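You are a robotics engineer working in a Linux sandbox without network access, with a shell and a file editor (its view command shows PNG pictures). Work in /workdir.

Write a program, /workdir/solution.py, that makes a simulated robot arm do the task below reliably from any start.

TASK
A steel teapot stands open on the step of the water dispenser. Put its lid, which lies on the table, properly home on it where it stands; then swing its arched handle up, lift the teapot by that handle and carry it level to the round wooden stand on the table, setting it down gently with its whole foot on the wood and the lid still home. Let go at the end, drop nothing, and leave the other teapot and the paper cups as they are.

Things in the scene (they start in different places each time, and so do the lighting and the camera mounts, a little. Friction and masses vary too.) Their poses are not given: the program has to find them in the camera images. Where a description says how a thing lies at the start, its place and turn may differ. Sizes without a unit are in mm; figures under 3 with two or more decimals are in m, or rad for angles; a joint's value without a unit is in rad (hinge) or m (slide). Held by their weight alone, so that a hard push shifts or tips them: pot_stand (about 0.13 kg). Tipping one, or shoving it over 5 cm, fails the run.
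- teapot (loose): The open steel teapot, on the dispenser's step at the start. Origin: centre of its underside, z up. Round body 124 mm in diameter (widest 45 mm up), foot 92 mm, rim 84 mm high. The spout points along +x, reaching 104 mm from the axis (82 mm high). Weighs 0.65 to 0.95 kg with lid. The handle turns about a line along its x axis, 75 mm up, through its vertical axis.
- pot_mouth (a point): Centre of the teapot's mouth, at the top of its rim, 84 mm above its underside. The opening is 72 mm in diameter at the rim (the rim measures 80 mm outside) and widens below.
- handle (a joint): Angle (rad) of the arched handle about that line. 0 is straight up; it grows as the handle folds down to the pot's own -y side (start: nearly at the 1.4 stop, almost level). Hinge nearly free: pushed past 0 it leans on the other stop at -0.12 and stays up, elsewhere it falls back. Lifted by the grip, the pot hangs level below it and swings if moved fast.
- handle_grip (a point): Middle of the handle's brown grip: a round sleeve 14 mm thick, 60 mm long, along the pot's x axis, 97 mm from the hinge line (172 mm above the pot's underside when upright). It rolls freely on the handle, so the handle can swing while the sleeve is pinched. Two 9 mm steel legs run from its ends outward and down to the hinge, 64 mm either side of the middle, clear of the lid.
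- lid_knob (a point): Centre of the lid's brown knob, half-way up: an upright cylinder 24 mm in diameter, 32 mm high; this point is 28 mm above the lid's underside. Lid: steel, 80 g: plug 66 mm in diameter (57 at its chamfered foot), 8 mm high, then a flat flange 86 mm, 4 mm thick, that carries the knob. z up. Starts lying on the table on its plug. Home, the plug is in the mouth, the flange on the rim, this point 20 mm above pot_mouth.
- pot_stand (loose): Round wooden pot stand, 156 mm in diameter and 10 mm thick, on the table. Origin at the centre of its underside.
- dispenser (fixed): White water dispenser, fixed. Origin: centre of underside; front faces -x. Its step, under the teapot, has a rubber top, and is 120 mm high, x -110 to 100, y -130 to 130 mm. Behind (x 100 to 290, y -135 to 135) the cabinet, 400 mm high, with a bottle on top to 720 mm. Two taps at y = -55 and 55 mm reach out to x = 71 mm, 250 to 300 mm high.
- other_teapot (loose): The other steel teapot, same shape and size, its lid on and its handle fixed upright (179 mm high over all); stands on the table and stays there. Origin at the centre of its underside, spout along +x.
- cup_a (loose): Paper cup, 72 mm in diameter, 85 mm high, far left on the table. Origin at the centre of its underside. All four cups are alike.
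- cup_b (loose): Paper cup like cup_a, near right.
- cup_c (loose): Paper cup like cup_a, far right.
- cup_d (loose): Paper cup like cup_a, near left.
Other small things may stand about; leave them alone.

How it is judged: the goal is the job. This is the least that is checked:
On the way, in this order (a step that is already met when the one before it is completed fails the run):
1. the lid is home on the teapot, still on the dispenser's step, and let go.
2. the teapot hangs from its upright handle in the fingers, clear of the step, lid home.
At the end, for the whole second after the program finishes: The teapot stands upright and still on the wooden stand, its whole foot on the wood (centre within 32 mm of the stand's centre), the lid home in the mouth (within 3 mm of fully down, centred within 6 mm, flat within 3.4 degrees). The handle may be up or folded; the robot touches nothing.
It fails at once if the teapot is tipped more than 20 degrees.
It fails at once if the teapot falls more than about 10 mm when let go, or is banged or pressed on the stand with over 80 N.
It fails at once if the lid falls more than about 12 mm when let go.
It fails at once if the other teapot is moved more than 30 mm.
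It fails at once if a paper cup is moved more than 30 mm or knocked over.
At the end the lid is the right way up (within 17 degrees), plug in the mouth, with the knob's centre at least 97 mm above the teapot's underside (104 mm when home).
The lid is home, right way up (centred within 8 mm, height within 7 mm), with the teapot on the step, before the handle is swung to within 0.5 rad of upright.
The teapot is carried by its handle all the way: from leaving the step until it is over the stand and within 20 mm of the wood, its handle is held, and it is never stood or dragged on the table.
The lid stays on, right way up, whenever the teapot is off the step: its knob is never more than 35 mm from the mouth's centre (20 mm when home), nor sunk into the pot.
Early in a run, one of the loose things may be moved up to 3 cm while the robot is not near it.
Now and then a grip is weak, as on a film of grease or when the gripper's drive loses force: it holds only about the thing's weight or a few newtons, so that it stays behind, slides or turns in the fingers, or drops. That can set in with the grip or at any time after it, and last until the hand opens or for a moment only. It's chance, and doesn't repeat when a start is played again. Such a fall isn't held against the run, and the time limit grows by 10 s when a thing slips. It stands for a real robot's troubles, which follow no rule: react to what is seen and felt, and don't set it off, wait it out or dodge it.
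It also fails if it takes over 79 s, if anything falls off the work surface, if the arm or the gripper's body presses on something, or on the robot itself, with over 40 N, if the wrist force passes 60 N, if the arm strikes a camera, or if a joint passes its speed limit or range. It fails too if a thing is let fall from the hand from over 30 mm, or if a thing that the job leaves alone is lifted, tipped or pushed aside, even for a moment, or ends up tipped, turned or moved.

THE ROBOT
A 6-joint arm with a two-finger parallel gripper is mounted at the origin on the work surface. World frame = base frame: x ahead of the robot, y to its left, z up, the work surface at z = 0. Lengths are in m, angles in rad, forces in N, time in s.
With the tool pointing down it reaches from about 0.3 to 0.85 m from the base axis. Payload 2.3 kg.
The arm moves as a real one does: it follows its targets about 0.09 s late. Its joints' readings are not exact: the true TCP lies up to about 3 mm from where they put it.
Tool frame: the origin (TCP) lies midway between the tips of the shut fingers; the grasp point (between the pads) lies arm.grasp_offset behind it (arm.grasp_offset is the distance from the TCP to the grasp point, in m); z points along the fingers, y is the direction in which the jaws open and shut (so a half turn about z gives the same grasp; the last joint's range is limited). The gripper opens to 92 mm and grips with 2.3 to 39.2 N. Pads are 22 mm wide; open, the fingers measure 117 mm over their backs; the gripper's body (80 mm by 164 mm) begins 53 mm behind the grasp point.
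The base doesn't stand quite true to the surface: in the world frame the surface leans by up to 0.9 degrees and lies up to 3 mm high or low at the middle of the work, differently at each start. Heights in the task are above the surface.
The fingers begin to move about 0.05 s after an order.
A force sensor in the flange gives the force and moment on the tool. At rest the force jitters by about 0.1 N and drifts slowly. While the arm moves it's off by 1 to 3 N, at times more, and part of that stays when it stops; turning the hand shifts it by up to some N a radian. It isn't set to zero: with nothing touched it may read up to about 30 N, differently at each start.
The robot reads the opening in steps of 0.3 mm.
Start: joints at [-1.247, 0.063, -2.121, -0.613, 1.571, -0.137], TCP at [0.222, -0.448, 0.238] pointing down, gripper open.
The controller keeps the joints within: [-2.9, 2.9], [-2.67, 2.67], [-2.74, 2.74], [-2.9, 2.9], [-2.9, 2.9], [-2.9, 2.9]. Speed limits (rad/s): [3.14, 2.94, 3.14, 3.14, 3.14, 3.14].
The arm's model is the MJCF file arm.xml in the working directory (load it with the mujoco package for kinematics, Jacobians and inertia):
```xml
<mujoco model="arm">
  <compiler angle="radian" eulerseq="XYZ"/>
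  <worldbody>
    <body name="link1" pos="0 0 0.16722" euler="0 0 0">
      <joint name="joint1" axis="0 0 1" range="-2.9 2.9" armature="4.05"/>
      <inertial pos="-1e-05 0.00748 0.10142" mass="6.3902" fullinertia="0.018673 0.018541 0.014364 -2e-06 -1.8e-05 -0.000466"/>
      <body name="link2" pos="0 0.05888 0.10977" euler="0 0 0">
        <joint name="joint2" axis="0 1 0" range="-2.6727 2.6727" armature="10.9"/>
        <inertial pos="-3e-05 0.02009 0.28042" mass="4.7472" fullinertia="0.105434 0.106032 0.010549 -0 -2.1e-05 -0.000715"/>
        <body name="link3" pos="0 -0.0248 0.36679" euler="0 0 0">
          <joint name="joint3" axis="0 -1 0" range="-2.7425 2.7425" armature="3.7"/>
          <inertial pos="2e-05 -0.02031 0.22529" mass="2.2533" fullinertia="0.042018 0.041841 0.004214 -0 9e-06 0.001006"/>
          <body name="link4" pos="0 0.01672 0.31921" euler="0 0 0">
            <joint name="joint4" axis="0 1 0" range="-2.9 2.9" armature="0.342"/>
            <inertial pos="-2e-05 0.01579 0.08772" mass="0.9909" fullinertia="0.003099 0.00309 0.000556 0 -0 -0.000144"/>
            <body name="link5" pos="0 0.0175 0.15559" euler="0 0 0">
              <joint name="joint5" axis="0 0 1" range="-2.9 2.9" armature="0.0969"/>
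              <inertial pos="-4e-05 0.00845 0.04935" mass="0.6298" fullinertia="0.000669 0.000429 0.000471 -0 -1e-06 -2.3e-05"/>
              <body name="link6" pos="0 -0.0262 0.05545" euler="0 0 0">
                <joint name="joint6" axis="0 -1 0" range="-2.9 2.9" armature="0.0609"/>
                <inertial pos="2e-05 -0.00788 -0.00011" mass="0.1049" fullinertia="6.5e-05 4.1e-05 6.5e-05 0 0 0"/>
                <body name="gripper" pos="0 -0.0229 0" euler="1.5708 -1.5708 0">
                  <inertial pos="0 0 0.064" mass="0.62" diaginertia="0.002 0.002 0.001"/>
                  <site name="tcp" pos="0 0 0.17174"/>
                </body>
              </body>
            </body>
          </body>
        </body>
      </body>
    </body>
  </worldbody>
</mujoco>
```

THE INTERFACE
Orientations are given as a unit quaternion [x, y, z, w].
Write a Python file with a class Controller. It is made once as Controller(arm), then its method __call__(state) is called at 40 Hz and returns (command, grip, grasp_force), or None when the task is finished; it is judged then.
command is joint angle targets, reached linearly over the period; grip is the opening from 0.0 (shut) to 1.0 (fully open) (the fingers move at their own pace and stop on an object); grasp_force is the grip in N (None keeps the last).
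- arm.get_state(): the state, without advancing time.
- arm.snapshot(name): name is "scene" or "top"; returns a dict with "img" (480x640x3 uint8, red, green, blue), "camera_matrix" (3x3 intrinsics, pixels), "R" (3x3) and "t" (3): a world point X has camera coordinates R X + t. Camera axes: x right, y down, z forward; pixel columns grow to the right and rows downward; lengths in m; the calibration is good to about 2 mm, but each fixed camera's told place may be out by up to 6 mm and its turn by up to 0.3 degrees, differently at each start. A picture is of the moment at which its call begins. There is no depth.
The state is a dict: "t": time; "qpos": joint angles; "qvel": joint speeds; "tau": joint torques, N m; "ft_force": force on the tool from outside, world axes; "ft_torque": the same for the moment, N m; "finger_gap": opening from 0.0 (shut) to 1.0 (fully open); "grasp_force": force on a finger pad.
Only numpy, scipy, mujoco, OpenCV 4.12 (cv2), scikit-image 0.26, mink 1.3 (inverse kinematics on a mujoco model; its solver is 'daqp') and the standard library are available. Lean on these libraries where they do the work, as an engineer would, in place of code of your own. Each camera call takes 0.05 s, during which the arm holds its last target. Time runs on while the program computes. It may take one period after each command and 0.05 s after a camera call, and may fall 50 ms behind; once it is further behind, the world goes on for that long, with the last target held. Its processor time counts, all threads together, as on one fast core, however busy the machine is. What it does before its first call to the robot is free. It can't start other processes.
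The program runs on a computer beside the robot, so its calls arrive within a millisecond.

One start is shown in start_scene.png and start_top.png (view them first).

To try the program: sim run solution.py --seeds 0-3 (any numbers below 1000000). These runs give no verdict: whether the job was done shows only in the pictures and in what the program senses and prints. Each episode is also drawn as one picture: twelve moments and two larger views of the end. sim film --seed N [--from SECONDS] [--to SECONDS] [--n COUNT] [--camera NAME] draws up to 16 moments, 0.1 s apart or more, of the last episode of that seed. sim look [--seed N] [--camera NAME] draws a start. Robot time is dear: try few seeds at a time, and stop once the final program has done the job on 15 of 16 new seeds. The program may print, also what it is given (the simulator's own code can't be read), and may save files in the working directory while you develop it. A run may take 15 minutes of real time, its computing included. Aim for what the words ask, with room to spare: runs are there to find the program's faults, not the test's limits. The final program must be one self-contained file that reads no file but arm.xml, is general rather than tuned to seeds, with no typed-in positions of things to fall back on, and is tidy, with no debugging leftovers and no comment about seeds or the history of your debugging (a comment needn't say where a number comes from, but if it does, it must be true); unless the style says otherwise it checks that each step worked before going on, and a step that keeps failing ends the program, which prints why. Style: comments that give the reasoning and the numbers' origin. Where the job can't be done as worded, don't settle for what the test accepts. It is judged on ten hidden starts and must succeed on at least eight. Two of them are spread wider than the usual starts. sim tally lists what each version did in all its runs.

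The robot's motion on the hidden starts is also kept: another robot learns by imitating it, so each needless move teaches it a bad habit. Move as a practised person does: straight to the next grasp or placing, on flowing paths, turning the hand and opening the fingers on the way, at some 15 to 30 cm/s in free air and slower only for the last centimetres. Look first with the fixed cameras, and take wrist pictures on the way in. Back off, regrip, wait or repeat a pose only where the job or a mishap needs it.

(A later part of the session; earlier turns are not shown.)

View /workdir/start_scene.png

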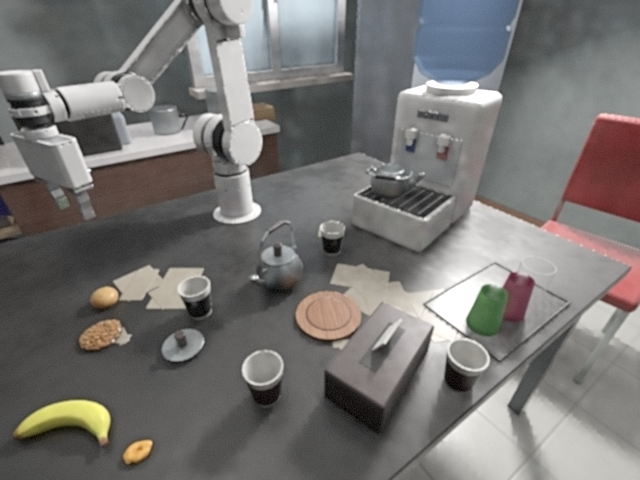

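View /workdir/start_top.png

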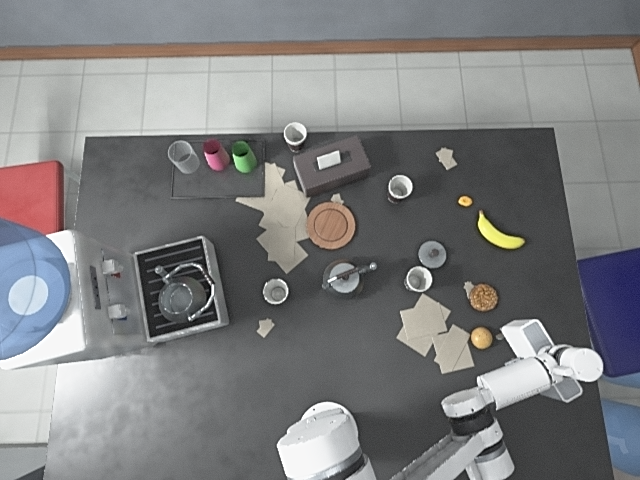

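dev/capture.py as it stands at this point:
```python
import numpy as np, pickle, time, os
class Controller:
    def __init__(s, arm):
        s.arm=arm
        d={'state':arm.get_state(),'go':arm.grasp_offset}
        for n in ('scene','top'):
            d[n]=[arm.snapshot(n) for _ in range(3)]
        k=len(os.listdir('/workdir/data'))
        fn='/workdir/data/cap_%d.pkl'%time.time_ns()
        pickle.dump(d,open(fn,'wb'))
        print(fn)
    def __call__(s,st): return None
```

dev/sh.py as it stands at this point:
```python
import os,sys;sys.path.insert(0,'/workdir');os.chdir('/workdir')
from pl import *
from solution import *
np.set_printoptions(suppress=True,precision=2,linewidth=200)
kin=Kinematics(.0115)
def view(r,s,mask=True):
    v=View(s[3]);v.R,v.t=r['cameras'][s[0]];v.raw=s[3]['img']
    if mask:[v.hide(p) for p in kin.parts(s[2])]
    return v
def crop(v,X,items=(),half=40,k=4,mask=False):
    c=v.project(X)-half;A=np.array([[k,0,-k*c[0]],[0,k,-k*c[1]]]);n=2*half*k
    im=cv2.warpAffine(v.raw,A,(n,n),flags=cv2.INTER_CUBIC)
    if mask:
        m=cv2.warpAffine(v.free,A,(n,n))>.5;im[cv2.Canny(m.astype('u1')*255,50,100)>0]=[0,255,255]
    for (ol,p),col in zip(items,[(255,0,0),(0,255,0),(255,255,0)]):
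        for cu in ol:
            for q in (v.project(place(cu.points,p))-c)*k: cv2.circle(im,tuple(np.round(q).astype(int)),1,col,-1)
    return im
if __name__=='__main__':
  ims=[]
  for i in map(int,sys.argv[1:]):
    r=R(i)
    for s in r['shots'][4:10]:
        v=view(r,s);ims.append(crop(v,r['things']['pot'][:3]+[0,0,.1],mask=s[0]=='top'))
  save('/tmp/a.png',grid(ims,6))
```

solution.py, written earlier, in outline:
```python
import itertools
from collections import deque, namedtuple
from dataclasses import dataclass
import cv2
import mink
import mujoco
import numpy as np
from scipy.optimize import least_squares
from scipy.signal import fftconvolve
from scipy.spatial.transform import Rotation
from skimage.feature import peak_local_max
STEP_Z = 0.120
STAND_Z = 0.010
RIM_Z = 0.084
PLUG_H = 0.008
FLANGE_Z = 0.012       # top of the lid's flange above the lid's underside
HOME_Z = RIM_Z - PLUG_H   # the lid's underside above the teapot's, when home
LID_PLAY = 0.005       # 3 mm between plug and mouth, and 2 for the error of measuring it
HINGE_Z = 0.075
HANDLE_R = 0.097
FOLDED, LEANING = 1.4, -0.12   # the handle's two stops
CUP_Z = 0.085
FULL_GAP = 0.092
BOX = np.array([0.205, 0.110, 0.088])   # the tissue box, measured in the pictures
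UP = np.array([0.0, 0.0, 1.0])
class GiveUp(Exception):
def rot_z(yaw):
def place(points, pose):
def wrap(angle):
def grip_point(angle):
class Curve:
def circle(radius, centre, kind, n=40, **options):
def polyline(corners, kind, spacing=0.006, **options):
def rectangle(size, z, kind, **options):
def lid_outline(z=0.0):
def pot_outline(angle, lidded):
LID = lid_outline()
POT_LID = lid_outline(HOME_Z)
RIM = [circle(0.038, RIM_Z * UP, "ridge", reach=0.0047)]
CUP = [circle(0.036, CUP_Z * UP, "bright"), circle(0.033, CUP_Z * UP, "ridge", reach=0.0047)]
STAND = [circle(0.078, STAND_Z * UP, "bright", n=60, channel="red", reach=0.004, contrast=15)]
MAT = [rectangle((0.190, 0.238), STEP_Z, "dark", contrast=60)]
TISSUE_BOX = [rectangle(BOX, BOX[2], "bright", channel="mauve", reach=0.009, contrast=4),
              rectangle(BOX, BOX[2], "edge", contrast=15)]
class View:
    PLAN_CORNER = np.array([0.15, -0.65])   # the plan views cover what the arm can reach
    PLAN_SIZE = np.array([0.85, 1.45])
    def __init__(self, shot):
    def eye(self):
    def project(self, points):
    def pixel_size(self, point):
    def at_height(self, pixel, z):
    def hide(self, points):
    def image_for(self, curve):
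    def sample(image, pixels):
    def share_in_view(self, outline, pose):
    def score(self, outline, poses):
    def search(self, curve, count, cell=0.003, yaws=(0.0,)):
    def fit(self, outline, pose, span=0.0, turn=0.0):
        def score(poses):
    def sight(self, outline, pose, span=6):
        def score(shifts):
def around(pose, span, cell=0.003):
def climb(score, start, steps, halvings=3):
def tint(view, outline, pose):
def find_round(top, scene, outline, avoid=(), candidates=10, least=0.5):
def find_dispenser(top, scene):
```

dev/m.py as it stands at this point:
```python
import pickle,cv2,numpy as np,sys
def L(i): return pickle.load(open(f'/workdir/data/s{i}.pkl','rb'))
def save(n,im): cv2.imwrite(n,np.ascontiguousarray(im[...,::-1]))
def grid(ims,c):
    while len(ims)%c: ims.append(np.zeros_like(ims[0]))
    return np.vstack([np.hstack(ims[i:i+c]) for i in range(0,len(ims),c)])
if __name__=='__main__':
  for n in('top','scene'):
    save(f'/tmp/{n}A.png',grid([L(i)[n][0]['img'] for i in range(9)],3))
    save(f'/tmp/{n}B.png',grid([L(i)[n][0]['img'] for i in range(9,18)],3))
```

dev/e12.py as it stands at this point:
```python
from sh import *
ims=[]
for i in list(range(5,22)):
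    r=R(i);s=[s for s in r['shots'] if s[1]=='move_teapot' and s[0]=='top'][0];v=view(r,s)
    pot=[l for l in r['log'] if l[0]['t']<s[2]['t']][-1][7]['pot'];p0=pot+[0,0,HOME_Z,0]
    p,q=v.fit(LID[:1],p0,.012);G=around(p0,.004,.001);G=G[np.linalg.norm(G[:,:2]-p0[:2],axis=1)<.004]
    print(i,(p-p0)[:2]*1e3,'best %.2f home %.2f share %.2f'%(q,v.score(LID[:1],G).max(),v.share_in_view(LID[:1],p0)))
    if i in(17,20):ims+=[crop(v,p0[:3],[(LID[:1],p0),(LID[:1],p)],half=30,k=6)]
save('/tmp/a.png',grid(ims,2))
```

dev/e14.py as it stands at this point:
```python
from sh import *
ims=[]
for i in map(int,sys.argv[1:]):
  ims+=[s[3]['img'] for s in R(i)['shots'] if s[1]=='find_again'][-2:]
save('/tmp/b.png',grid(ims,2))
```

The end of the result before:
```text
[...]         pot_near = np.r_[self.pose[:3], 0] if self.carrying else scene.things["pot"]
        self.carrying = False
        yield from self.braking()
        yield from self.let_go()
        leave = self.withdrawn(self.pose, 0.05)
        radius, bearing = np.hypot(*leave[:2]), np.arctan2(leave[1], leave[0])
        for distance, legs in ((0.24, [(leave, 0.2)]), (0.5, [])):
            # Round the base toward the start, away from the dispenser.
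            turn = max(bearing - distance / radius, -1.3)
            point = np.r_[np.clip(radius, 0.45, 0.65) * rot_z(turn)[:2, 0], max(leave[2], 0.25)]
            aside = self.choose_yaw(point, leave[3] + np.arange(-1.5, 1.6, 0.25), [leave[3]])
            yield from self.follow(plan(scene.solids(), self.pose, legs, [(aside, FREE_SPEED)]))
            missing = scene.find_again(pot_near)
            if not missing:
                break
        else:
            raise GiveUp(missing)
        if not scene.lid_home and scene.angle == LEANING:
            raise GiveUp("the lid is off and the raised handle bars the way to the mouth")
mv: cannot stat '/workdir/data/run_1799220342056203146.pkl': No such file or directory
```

```bash
cd /workdir; sed -i 's/range(3)/range(1)/' dev/capture.py; sim run dev/capture.py --seeds 25-74 > /tmp/o.txt; awk '/^seed/{s=$2; sub(":","",s)} /cap_/{print "mv",$1,"data/s" s ".pkl"}' /tmp/o.txt | sh; cd dev; cat > e15.py <<'E'
from sh import *
import solution as so
class A:
    grasp_offset=.0115
    def __init__(s,d):s.d=d;s.st=dict(d['state'])
    def get_state(s):return s.st
    def snapshot(s,n):return s.d[n][0]
ls=so.least_squares
def ls2(*a,**k):
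    r=ls(*a,**k);ls2.r=r;return r
so.least_squares=ls2
ims=[];ims2=[]
for i in range(int(sys.argv[1]),int(sys.argv[2])):
    if not os.path.exists(f'data/s{i}.pkl'):continue
    d=L(i);sc=Scene(A(d),kin);im=d['top'][0]['img'].copy()
    try:
        sc.survey();T=sc.look('top',False);S=sc.look('scene',False);th=sc.things;r=ls2.r
        q={k:T.score(sc.outline(k),p)[0] for k,p in th.items()};st=th['step'];loc=(th['pot']-st)[:2]@rot_z(st[3])[:2,:2]
        print(i,' '.join(f'{k[:3]} {x:.2f}' for k,x in q.items() if k[:3]!='cup'),'cups',len(q)-5,'box',sc.box is not None,'side',sc.lid_shows_from_side,'BA %.1f %.1f'%(abs(r.x[:15]).max(),abs(r.fun[15:]).max()),st[[0,1,3]],(loc*1e3).round(),round(np.degrees((th['pot'][3]-st[3])%6.283)),'r_lid %.2f'%np.hypot(*th['lid'][:2]))
        T.raw=d['top'][0]['img'];ims2.append(crop(T,th['pot'][:3]+[0,0,.08],[(sc.outline('pot'),th['pot'])],half=48,k=2))
        col=dict(step=(255,0,0),pot=(255,0,0),stand=(0,0,255),other=(255,255,0),lid=(0,255,0))
        for ol,p,c in[(sc.outline(k),p,col.get(k,(255,0,255))) for k,p in th.items()]+([(TISSUE_BOX,sc.box,(0,255,255))] if sc.box is not None else []):
            for cu in ol:
                u=T.project(place(cu.points,p)).round().astype(int).clip(0,639);im[u[:,1].clip(0,479),u[:,0]]=c
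    except GiveUp as e: print(i,'FAIL',e)
    cv2.putText(im,str(i),(95,125),0,.7,(255,255,0),2);ims.append(im[100:350,90:480])
save('/tmp/a.png',grid(ims[:25],5));save('/tmp/c.png',grid(ims2,10))
if len(ims)>25:save('/tmp/b.png',grid(ims[25:50],5))
E
python e15.py 25 75
```

View /tmp/a.png

```text
25 FAIL the dispenser's step is not to be seen
26 ste 0.63 pot 0.72 sta 0.51 lid 0.73 oth 0.68 cups 4 box True side True BA 1.5 0.9 [0.47 0.45 1.79] [-26. -32.] 169 r_lid 0.70
27 ste 0.61 pot 0.57 sta 0.50 lid 0.77 oth 0.66 cups 4 box True side True BA 1.1 0.8 [0.46 0.42 2.42] [-4. 44.] 187 r_lid 0.61
28 ste 0.56 pot 0.55 sta 0.52 lid 0.78 oth 0.67 cups 4 box True side True BA 1.3 0.6 [0.47 0.44 2.06] [-11.  45.] 153 r_lid 0.45
29 ste 0.57 pot 0.60 sta 0.53 lid 0.74 oth 0.70 cups 4 box True side True BA 1.8 2.6 [0.4  0.39 1.65] [-32. -29.] 230 r_lid 0.50
30 ste 0.64 pot 0.73 sta 0.56 lid 0.76 oth 0.62 cups 4 box True side True BA 1.4 0.8 [0.5  0.31 2.05] [-8. 26.] 215 r_lid 0.50
31 ste 0.54 pot 0.62 sta 0.48 lid 0.74 oth 0.71 cups 4 box True side True BA 1.4 0.9 [0.51 0.46 2.04] [-12.  11.] 281 r_lid 0.52
32 ste 0.65 pot 0.69 sta 0.55 lid 0.74 oth 0.64 cups 4 box True side True BA 1.3 0.7 [0.43 0.35 1.8 ] [-3. 40.] 260 r_lid 0.49
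33 ste 0.61 pot 0.67 sta 0.55 lid 0.76 oth 0.60 cups 4 box True side True BA 0.9 1.1 [0.43 0.45 2.  ] [-32.  -7.] 273 r_lid 0.49
34 ste 0.59 pot 0.57 sta 0.54 lid 0.61 oth 0.67 cups 4 box True side True BA 0.7 1.3 [0.4  0.35 1.99] [-1. 19.] 288 r_lid 0.65
35 ste 0.53 pot 0.68 sta 0.49 lid 0.70 oth 0.60 cups 4 box True side True BA 1.0 0.8 [0.41 0.28 1.99] [-22. -35.] 238 r_lid 0.57
36 ste 0.58 pot 0.68 sta 0.51 lid 0.72 oth 0.72 cups 4 box True side True BA 1.0 0.8 [0.45 0.4  1.9 ] [-22. -26.] 251 r_lid 0.64
37 ste 0.64 pot 0.52 sta 0.44 lid 0.72 oth 0.70 cups 4 box True side True BA 1.7 1.7 [0.44 0.38 1.95] [-13. -19.] 204 r_lid 0.50
38 ste 0.54 pot 0.66 sta 0.53 lid 0.74 oth 0.53 cups 4 box True side True BA 1.3 0.6 [0.45 0.33 2.28] [  3. -20.] 271 r_lid 0.52
39 ste 0.66 pot 0.71 sta 0.55 lid 0.75 oth 0.74 cups 4 box True side True BA 1.3 0.7 [0.43 0.35 2.07] [-16.  13.] 183 r_lid 0.65
40 ste 0.63 pot 0.68 sta 0.52 lid 0.77 oth 0.76 cups 4 box True side True BA 1.7 0.9 [0.47 0.36 1.46] [-6. 26.] 267 r_lid 0.71
41 ste 0.65 pot 0.72 sta 0.52 lid 0.76 oth 0.70 cups 4 box True side True BA 1.4 0.5 [0.5  0.4  2.42] [-14.   1.] 176 r_lid 0.43
42 ste 0.60 pot 0.71 sta 0.54 lid 0.59 oth 0.65 cups 4 box True side False BA 0.7 15.2 [0.48 0.39 1.8 ] [-35.  27.] 252 r_lid 0.72
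43 ste 0.63 pot 0.74 sta 0.56 lid 0.52 oth 0.67 cups 4 box True side True BA 0.7 18.7 [0.41 0.47 2.32] [-1. 50.] 279 r_lid 0.75
44 ste 0.62 pot 0.62 sta 0.46 lid 0.77 oth 0.62 cups 4 box True side True BA 1.2 1.7 [0.52 0.31 1.8 ] [-31.  22.] 230 r_lid 0.54
45 ste 0.59 pot 0.51 sta 0.55 lid 0.78 oth 0.74 cups 4 box True side True BA 1.1 0.9 [0.49 0.46 2.31] [-5.  5.] 248 r_lid 0.60
46 ste 0.54 pot 0.55 sta 0.48 lid 0.57 oth 0.66 cups 4 box True side True BA 1.0 1.0 [0.5  0.28 1.6 ] [-15.  11.] 266 r_lid 0.60
47 ste 0.59 pot 0.61 sta 0.55 lid 0.77 oth 0.77 cups 4 box True side True BA 1.1 0.7 [0.51 0.41 1.6 ] [  2. -49.] 296 r_lid 0.56
48 ste 0.63 pot 0.56 sta 0.51 lid 0.67 oth 0.67 cups 4 box True side True BA 1.0 1.0 [0.52 0.32 2.13] [-23.  -9.] 149 r_lid 0.56
49 ste 0.55 pot 0.66 sta 0.55 lid 0.54 oth 0.70 cups 4 box True side True BA 1.4 2.6 [0.51 0.37 1.92] [-14. -41.] 298 r_lid 0.68
50 ste 0.58 pot 0.66 sta 0.54 lid 0.74 oth 0.77 cups 4 box True side True BA 1.2 1.7 [0.5  0.4  2.19] [-32. -26.] 246 r_lid 0.60
51 ste 0.61 pot 0.55 sta 0.54 lid 0.81 oth 0.63 cups 4 box True side True BA 1.3 1.0 [0.47 0.42 2.35] [ 12. -16.] 225 r_lid 0.46
52 ste 0.61 pot 0.57 sta 0.45 lid 0.78 oth 0.69 cups 4 box True side True BA 1.2 1.0 [0.5  0.31 1.69] [  9. -14.] 258 r_lid 0.59
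53 ste 0.61 pot 0.68 sta 0.56 lid 0.76 oth 0.73 cups 4 box True side True BA 1.3 0.6 [0.46 0.32 2.19] [-20.   8.] 246 r_lid 0.53
54 ste 0.58 pot 0.57 sta 0.52 lid 0.77 oth 0.65 cups 4 box True side True BA 1.5 0.9 [0.42 0.37 1.58] [-34.  -7.] 225 r_lid 0.56
55 ste 0.65 pot 0.66 sta 0.50 lid 0.75 oth 0.71 cups 4 box True side True BA 1.1 0.9 [0.46 0.3  2.15] [ 6. -3.] 289 r_lid 0.46
56 ste 0.63 pot 0.67 sta 0.53 lid 0.65 oth 0.70 cups 4 box True side True BA 0.7 1.3 [0.45 0.4  2.1 ] [ 13. -18.] 205 r_lid 0.61
57 ste 0.60 pot 0.66 sta 0.54 lid 0.77 oth 0.64 cups 4 box True side True BA 0.8 1.1 [0.44 0.4  1.81] [-26. -21.] 248 r_lid 0.51
58 ste 0.62 pot 0.68 sta 0.49 lid 0.74 oth 0.63 cups 4 box True side True BA 1.1 0.9 [0.53 0.46 1.54] [ -5. -11.] 280 r_lid 0.56
59 ste 0.62 pot 0.64 sta 0.55 lid 0.76 oth 0.77 cups 4 box True side True BA 1.2 1.0 [0.44 0.41 1.9 ] [-14. -33.] 169 r_lid 0.46
60 ste 0.60 pot 0.59 sta 0.48 lid 0.68 oth 0.68 cups 4 box True side True BA 1.1 0.7 [0.52 0.38 1.76] [ 7. 24.] 274 r_lid 0.50
61 ste 0.64 pot 0.68 sta 0.57 lid 0.71 oth 0.72 cups 4 box True side True BA 0.9 0.6 [0.43 0.39 2.39] [ 3. 13.] 228 r_lid 0.53
62 ste 0.56 pot 0.53 sta 0.53 lid 0.77 oth 0.66 cups 4 box True side True BA 1.3 0.7 [0.5  0.36 1.94] [ -6. -27.] 161 r_lid 0.56
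63 ste 0.63 pot 0.63 sta 0.57 lid 0.80 oth 0.65 cups 4 box True side True BA 1.3 1.3 [0.51 0.46 1.62] [-10. -25.] 253 r_lid 0.45
64 ste 0.61 pot 0.70 sta 0.57 lid 0.74 oth 0.68 cups 4 box True side True BA 1.6 1.1 [0.49 0.44 1.57] [  0. -48.] 290 r_lid 0.49
65 ste 0.64 pot 0.62 sta 0.51 lid 0.73 oth 0.69 cups 4 box True side True BA 0.8 1.2 [0.44 0.28 1.9 ] [-23.  21.] 34 r_lid 0.67
66 ste 0.64 pot 0.72 sta 0.56 lid 0.75 oth 0.60 cups 4 box True side True BA 1.1 0.6 [0.45 0.32 2.11] [-21.  39.] 272 r_lid 0.53
67 ste 0.62 pot 0.68 sta 0.51 lid 0.77 oth 0.69 cups 4 box True side True BA 1.0 0.7 [0.48 0.46 1.69] [11. -9.] 273 r_lid 0.50
68 ste 0.57 pot 0.66 sta 0.50 lid 0.80 oth 0.66 cups 4 box True side True BA 1.8 1.4 [0.43 0.32 1.95] [-8. 13.] 239 r_lid 0.43
69 ste 0.66 pot 0.62 sta 0.55 lid 0.73 oth 0.73 cups 4 box True side True BA 1.4 0.9 [0.51 0.46 2.31] [-23. -23.] 254 r_lid 0.45
70 ste 0.60 pot 0.59 sta 0.47 lid 0.74 oth 0.66 cups 4 box True side True BA 1.5 0.7 [0.38 0.46 2.1 ] [ 11. -19.] 296 r_lid 0.50
71 ste 0.57 pot 0.69 sta 0.52 lid 0.74 oth 0.64 cups 4 box True side True BA 1.2 0.8 [0.45 0.43 2.31] [-13. -21.] 275 r_lid 0.62
72 ste 0.54 pot 0.64 sta 0.54 lid 0.70 oth 0.45 cups 4 box True side True BA 1.3 3.2 [0.42 0.45 1.72] [ 14. -32.] 275 r_lid 0.55
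73 ste 0.56 pot 0.54 sta 0.49 lid 0.74 oth 0.67 cups 3 box True side True BA 1.3 1.5 [0.41 0.33 2.05] [-17. -23.] 307 r_lid 0.67
74 ste 0.63 pot 0.71 sta 0.52 lid 0.80 oth 0.73 cups 4 box True side True BA 2.0 0.7 [0.54 0.38 1.68] [-20. -39.] 189 r_lid 0.45
```

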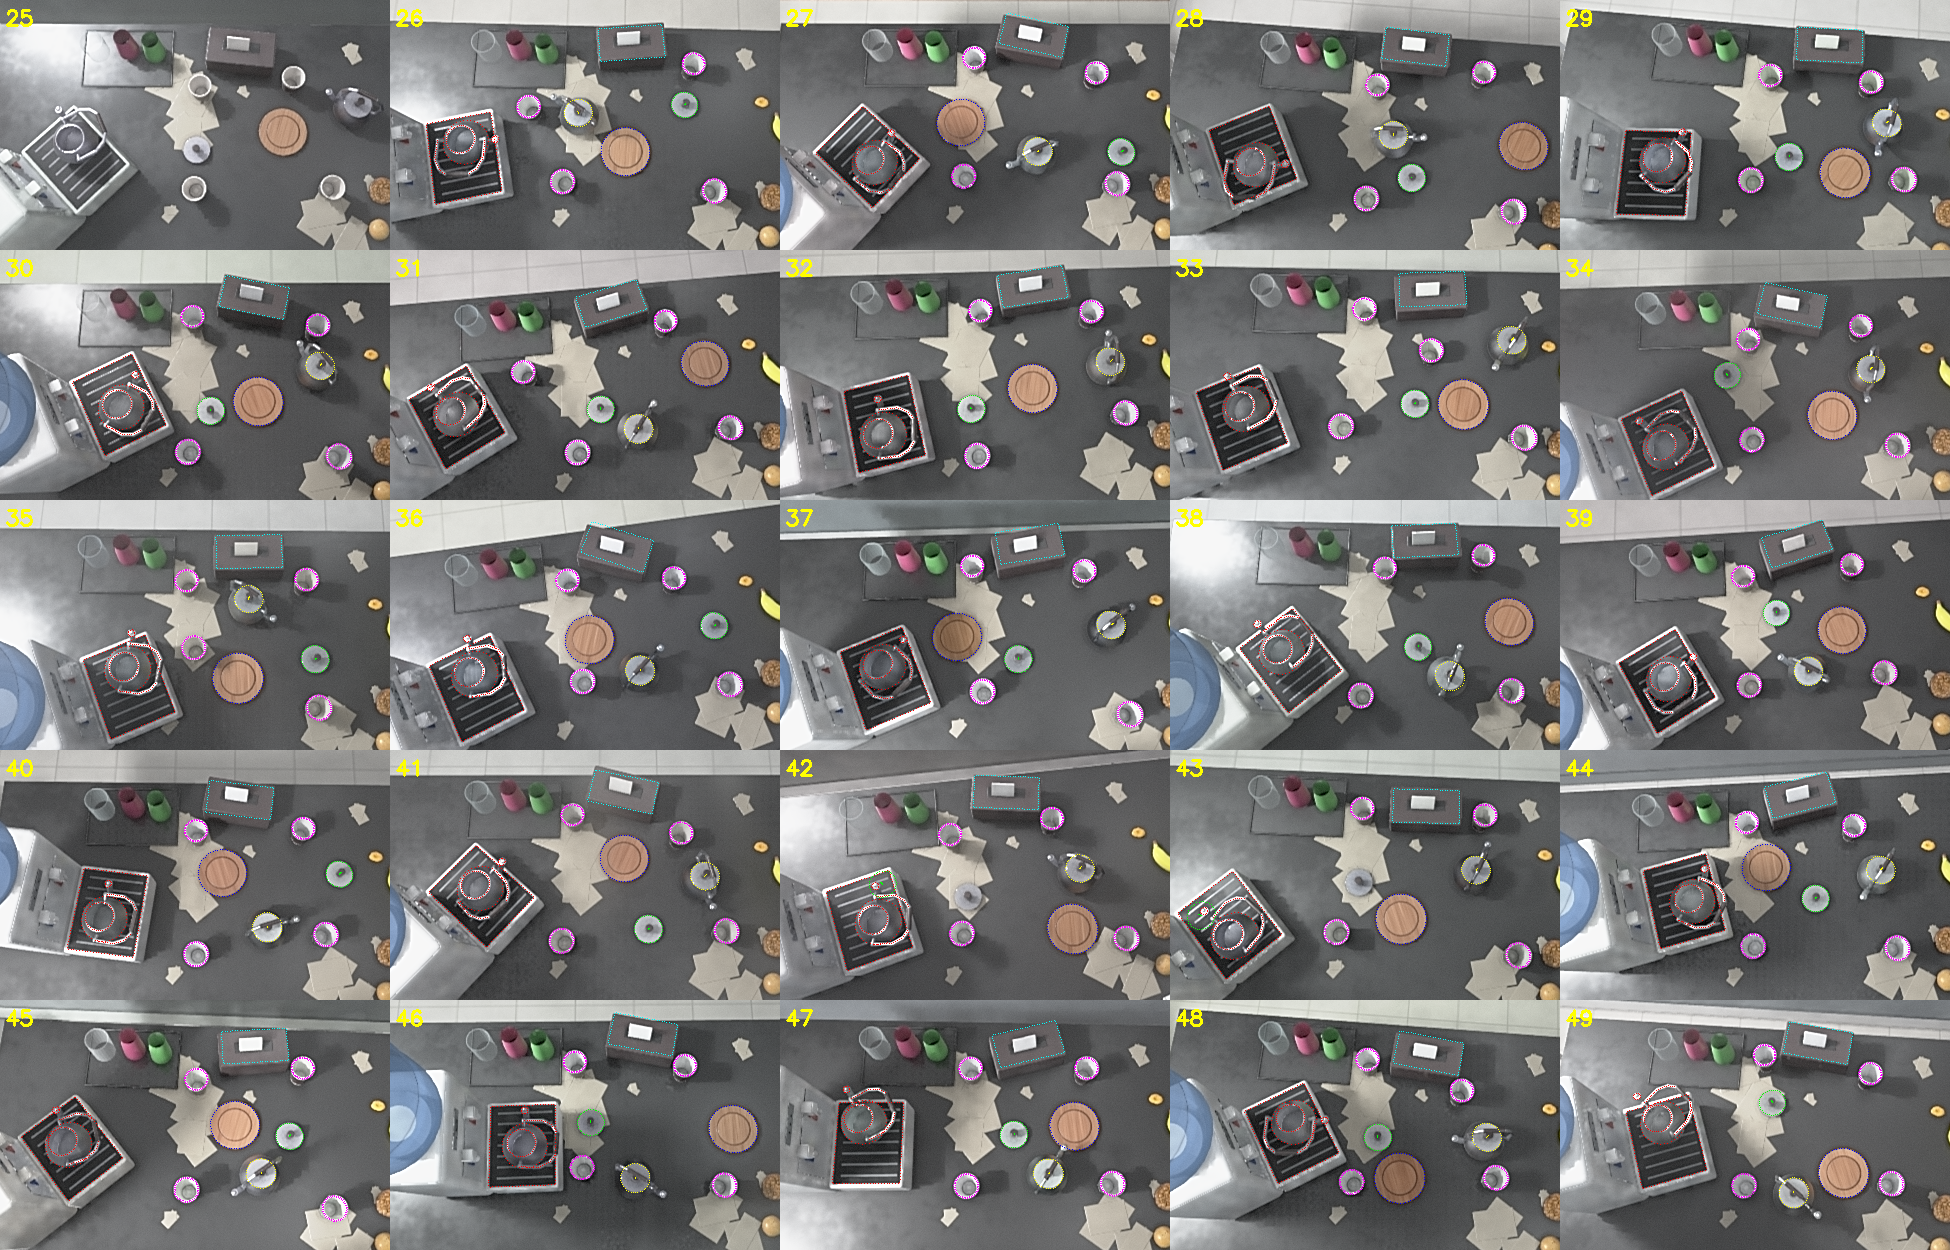

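View /tmp/b.png

```bash
cd /workdir/dev; cat > e16.py <<'E'
from sh import *
T=View(L(25)['top'][0]);S=View(L(25)['scene'][0])
for g in T.search(MAT[0],4,cell=.006,yaws=np.arange(0,np.pi,np.pi/30)):
    print(g,T.fit(MAT,g,.006,.02),T.fit(MAT,g,.015,.02))
for i in(42,43,46,49,7,10,34):
    T=View(L(i)['top'][0]);S=View(L(i)['scene'][0]);print(i)
    for name,c in(('ring',LID[0]),('knob',circle(.012,.034*UP,'dark',n=24,contrast=60))):
      for k,g in enumerate(T.search(c,30)):
        p,q=T.fit(LID,g,.006);a=S.score(LID,around(p,.018)).max()
        if q+a-tint(T,LID,p)>.9: print('  ',name,k,p[:2],'%.2f %.2f'%(q,a),T.score(LID[:1],p))
E
python e16.py
```

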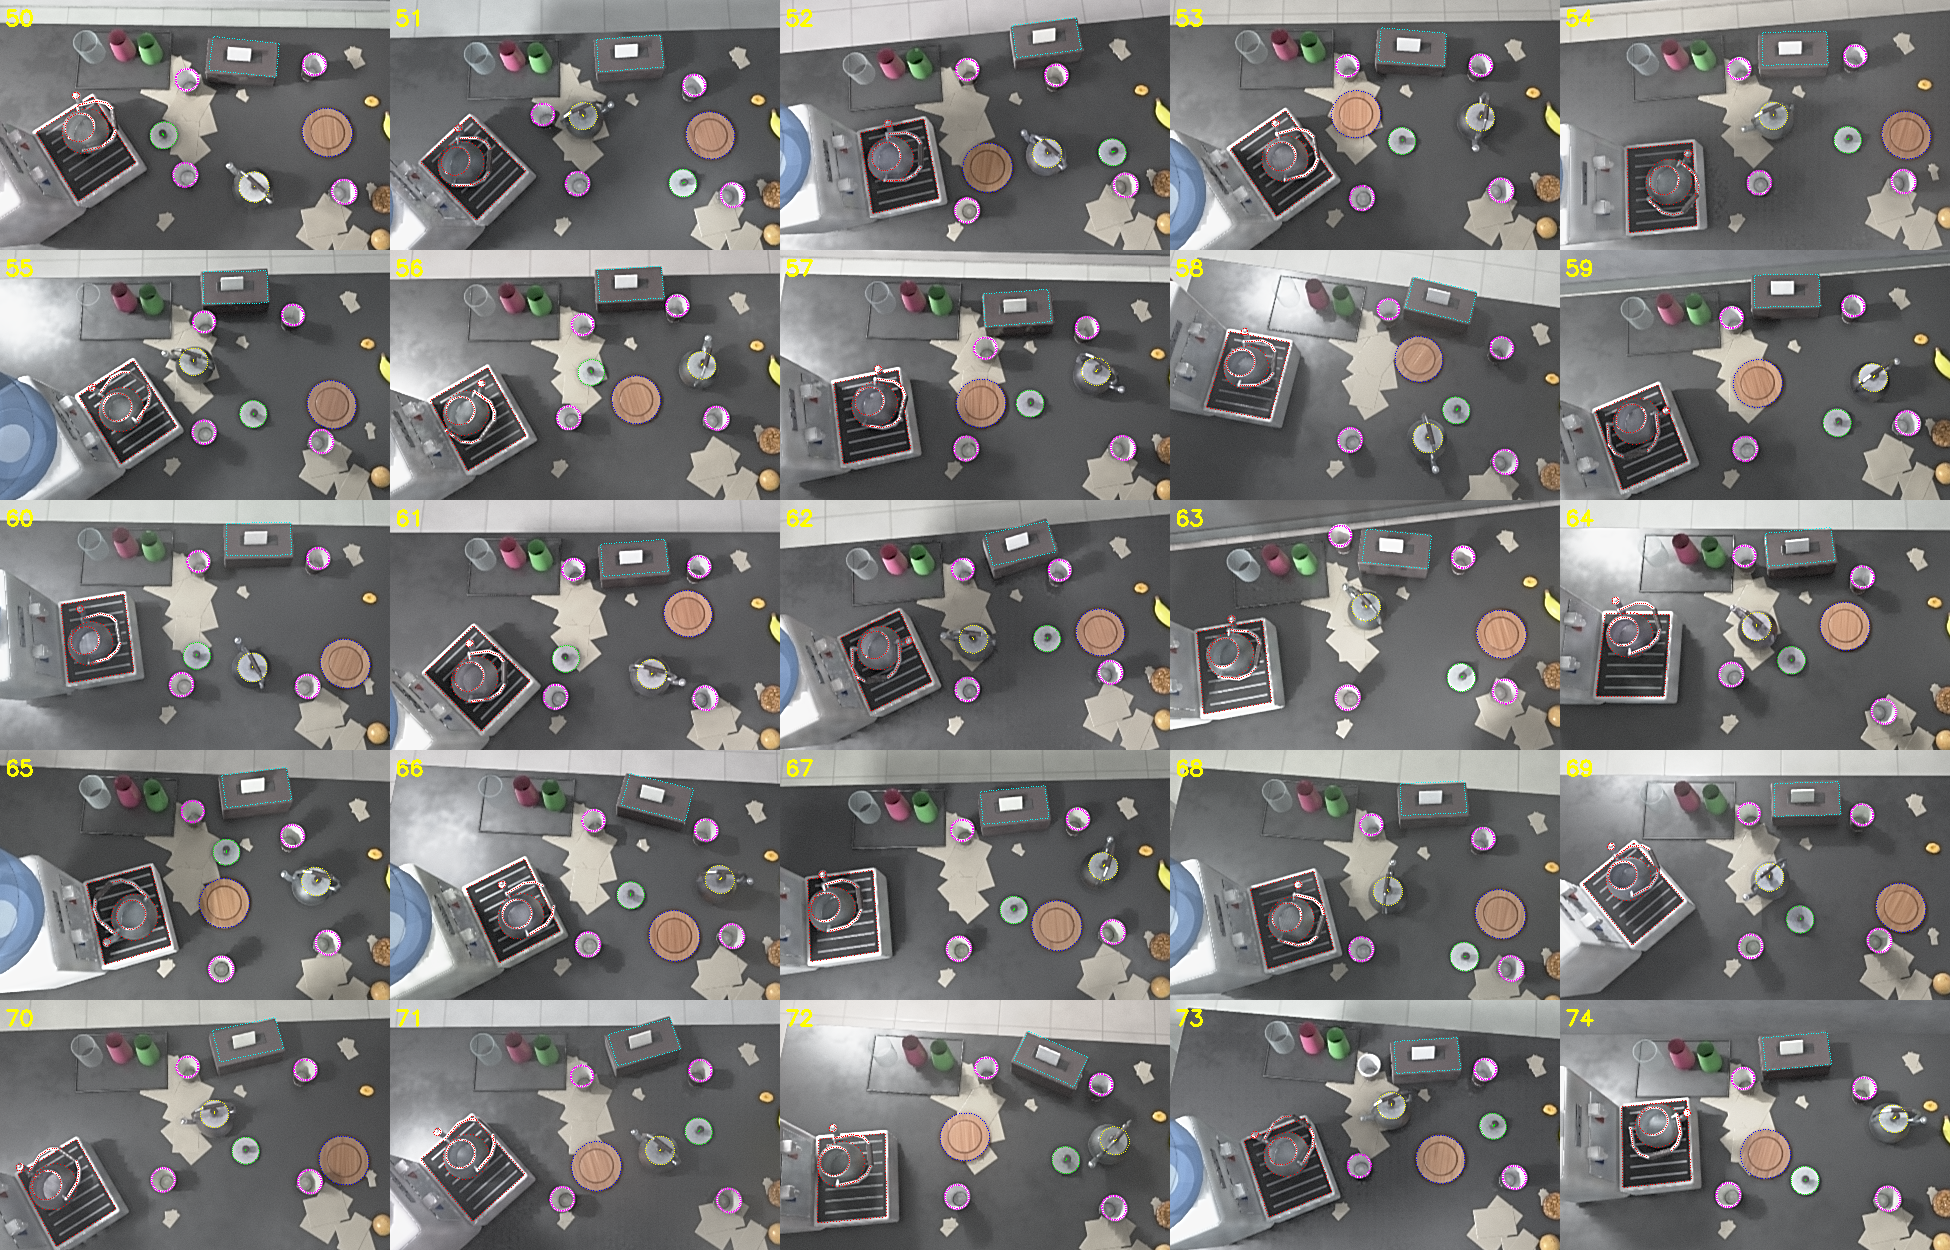

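```text
[0.76 0.33 0.   0.  ] (array([ 0.76,  0.33,  0.  , -0.  ]), np.float32(0.33412966)) (array([ 0.76,  0.33,  0.  , -0.  ]), np.float32(0.33412966))
[0.76 0.29 0.   0.  ] (array([ 0.76,  0.29,  0.  , -0.  ]), np.float32(0.31068692)) (array([ 0.76,  0.29,  0.  , -0.  ]), np.float32(0.31068692))
[0.45 0.44 0.   2.3 ] (array([0.45, 0.44, 0.  , 2.36]), np.float32(0.6234008)) (array([0.45, 0.44, 0.  , 2.36]), np.float32(0.6234008))
[0.35 0.33 0.   2.41] (array([0.35, 0.34, 0.  , 2.39]), np.float32(0.24877848)) (array([0.35, 0.34, 0.  , 2.39]), np.float32(0.24877848))
42
   ring 2 [ 0.35 -0.36] 0.49 0.49 [0.56]
   ring 4 [0.76 0.15] 0.56 0.45 [0.64]
   ring 5 [ 0.59 -0.26] 0.64 0.28 [0.62]
   ring 7 [0.61 0.38] 0.60 0.33 [0.56]
   ring 11 [0.55 0.11] 0.55 0.51 [0.46]
   knob 0 [0.55 0.11] 0.55 0.51 [0.46]
   knob 2 [ 0.59 -0.26] 0.64 0.28 [0.62]
43
   ring 0 [ 0.81 -0.27] 0.72 0.19 [0.77]
   ring 3 [0.82 0.13] 0.64 0.49 [0.7]
   ring 11 [0.57 0.12] 0.53 0.52 [0.45]
   knob 6 [0.57 0.12] 0.53 0.52 [0.45]
   knob 8 [0.39 0.7 ] 0.45 0.47 [0.33]
46
   ring 0 [ 0.78 -0.22] 0.65 0.25 [0.74]
   ring 1 [0.8  0.14] 0.56 0.51 [0.57]
   ring 2 [ 0.38 -0.33] 0.59 0.40 [0.59]
   ring 6 [0.59 0.09] 0.57 0.43 [0.52]
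   knob 1 [0.59 0.09] 0.57 0.43 [0.52]
   knob 5 [0.78 0.13] 0.44 0.51 [0.36]
   knob 21 [ 0.38 -0.33] 0.59 0.40 [0.59]
49
   ring 2 [ 0.44 -0.32] 0.63 0.36 [0.69]
   ring 9 [0.68 0.07] 0.55 0.56 [0.46]
   knob 0 [0.68 0.07] 0.55 0.56 [0.46]
7
   ring 2 [ 0.37 -0.31] 0.61 0.42 [0.61]
   ring 3 [0.73 0.12] 0.58 0.41 [0.59]
   ring 8 [0.59 0.15] 0.56 0.51 [0.5]
   knob 8 [0.59 0.15] 0.56 0.51 [0.5]
   knob 19 [ 0.37 -0.31] 0.61 0.42 [0.61]
10
   ring 1 [0.8  0.12] 0.55 0.41 [0.62]
   ring 4 [ 0.35 -0.32] 0.52 0.42 [0.55]
   ring 6 [0.66 0.17] 0.58 0.57 [0.52]
   knob 4 [0.66 0.17] 0.58 0.57 [0.52]
34
   ring 2 [0.61 0.19] 0.61 0.61 [0.57]
   ring 3 [0.74 0.12] 0.53 0.42 [0.55]
   ring 5 [ 0.37 -0.34] 0.54 0.44 [0.57]
   knob 3 [0.61 0.19] 0.61 0.61 [0.57]
   knob 4 [0.73 0.11] 0.52 0.42 [0.51]
```

```bash
cd /workdir/dev; cat > e17.py <<'E'
from sh import *
rows=[]
KN=circle(.012,.036*UP,'dark',n=24,contrast=60)
for i in range(75):
    if not os.path.exists(f'data/s{i}.pkl'):continue
    T=View(L(i)['top'][0]);S=View(L(i)['scene'][0]);C=[]
    for src,gs in(('r',T.search(LID[0],30)),('k',T.search(KN,15))):
      for k,g in enumerate(gs):
        p,q=T.fit(LID,g,.006 if src=='k' else 0);G=around(p,.018);sc=S.score(LID,G);ps=G[sc.argmax()]
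        ring=T.sample(T.images['grey'],T.project(place(np.vstack([circle(r,.012*UP,'edge',n=24).points for r in(.027,.036)]),p))[None])[0]
        mad=np.median(abs(ring-np.median(ring)))/np.median(ring)
        C.append((i,src,k,*p[:2],T.score(LID[:1],p)[0],T.score([KN],p)[0],sc.max(),mad,tint(T,LID,p)))
    rows+=C
pickle.dump(rows,open('/tmp/rows.pkl','wb'))
E
python e17.py; cat > e18.py <<'E'
import pickle,numpy as np
np.set_printoptions(suppress=True,precision=2,linewidth=200)
rows=pickle.load(open('/tmp/rows.pkl','rb'))
for w in([.7,0,1,0,-1],[1,1,1,0,-1],[1,1,1,-2,-1],[1,1,1.5,-2,-1]):
  out=[];rk=[]
  for i in sorted({r[0] for r in rows}):
    R=[r for r in rows if r[0]==i];F=np.array([r[3:] for r in R]);s=F[:,2:]@w;b=s.argmax();same=np.linalg.norm(F[:,:2]-F[b,:2],axis=1)<.02;j=np.where(same,-9,s).argmax()
    out.append((s[b]-s[j],i,s[b],*F[b],*F[j]));rk.append([min([r[2] for r,m in zip(R,same) if m and r[1]==k],default=99) for k in'rk'])
  out=np.array(sorted(out));print(w,'min best',out[:,2].min(),'max 2nd',(out[:,2]-out[:,0]).max());print(out[:5])
print(np.array(rk).T)
E
python e18.py
```

```text
[0.7, 0, 1, 0, -1] min best 0.8535937637090683 max 2nd 1.0176076352596284
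[[ 0.    7.    0.85  0.59  0.15  0.5   0.31  0.51  0.04  0.    0.37 -0.31  0.61  0.27  0.42  0.07  0.  ]
 [ 0.01 48.    1.02  0.55  0.07  0.63  0.41  0.59  0.04  0.    0.81  0.13  0.71  0.05  0.52  0.11  0.  ]
 [ 0.02 42.    0.9   0.76  0.15  0.64 -0.02  0.45  0.19  0.    0.35 -0.36  0.56  0.1   0.49  0.14  0.  ]
 [ 0.04 49.    0.88  0.68  0.07  0.46  0.37  0.56  0.03  0.    0.44 -0.32  0.69  0.19  0.36  0.08  0.  ]
 [ 0.08 56.    0.99  0.61  0.08  0.59  0.49  0.58  0.03  0.    0.45 -0.32  0.72  0.26  0.41  0.1   0.  ]]
[1, 1, 1, 0, -1] min best 1.2279762625694275 max 2nd 1.413875013589859
[[ 0.01  7.    1.32  0.59  0.15  0.5   0.31  0.51  0.04  0.    0.37 -0.31  0.61  0.27  0.42  0.07  0.  ]
 [ 0.01 42.    1.23  0.55  0.11  0.46  0.25  0.51  0.04  0.    0.59 -0.26  0.62  0.32  0.28  0.06  0.  ]
 [ 0.04 46.    1.3   0.59  0.09  0.52  0.35  0.43  0.03  0.    0.8   0.14  0.7   0.05  0.52  0.1   0.  ]
 [ 0.07 43.    1.3   0.57  0.13  0.45  0.33  0.52  0.06  0.    0.82  0.13  0.7   0.05  0.49  0.09  0.  ]
 [ 0.15 49.    1.39  0.68  0.07  0.46  0.37  0.56  0.03  0.    0.44 -0.32  0.69  0.19  0.36  0.08  0.  ]]
[1, 1, 1, -2, -1] min best 1.1460965275764465 max 2nd 1.2856836430728436
[[ 0.06 42.    1.15  0.55  0.11  0.46  0.25  0.51  0.04  0.    0.59 -0.26  0.62  0.32  0.28  0.06  0.  ]
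 [ 0.06  7.    1.23  0.59  0.15  0.5   0.31  0.51  0.04  0.    0.37 -0.31  0.61  0.27  0.42  0.07  0.  ]
 [ 0.12 43.    1.18  0.57  0.13  0.45  0.33  0.52  0.06  0.    0.82  0.13  0.7   0.05  0.49  0.09  0.  ]
 [ 0.16 46.    1.23  0.59  0.09  0.52  0.35  0.43  0.03  0.    0.8   0.14  0.7   0.05  0.52  0.1   0.  ]
 [ 0.26 49.    1.33  0.68  0.07  0.46  0.37  0.56  0.03  0.    0.44 -0.32  0.69  0.19  0.36  0.08  0.  ]]
[1, 1, 1.5, -2, -1] min best 1.4032830595970154 max 2nd 1.5019710808992386
[[ 0.1   7.    1.49  0.59  0.15  0.5   0.31  0.51  0.04  0.    0.37 -0.31  0.61  0.27  0.42  0.07  0.  ]
 [ 0.12 46.    1.45  0.59  0.09  0.52  0.35  0.43  0.03  0.    0.8   0.14  0.7   0.05  0.52  0.1   0.  ]
 [ 0.13 43.    1.44  0.57  0.13  0.45  0.33  0.52  0.06  0.    0.82  0.13  0.7   0.05  0.49  0.09  0.  ]
 [ 0.18 42.    1.4   0.55  0.11  0.46  0.25  0.51  0.04  0.    0.59 -0.26  0.62  0.32  0.28  0.06  0.  ]
 [ 0.36 34.    1.73  0.61  0.19  0.57  0.32  0.61  0.04  0.    0.37 -0.34  0.57  0.26  0.44  0.06  0.  ]]
[[ 0  1  0  2  0  1  0  8  0  0  6  0  1  0  0  0  0  0  0  0  2  0  0  0  0  0  1  1  0  2  0  0  0  0  1  0  0 11 11  0  0  6  0  3  9  1  0  0  0  0  0  5  0  0  0  1  2  0  0  0  1  0  0  0  0
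   0  0  1  0  0]
 [ 0  0  1  0  0  0  0  6  0  3  4  0  0  0  0  0  0  2  0  0  0  4  0  0  0  0  0  0  1  3  2  5  1  0  1  5  0  0  5  0  1  1  0  0  0  0  0  0  0  0  0  0  0  0  0  0  0  0  0  0  2  0  0  0  4
   0  1  3  0  0]]
```

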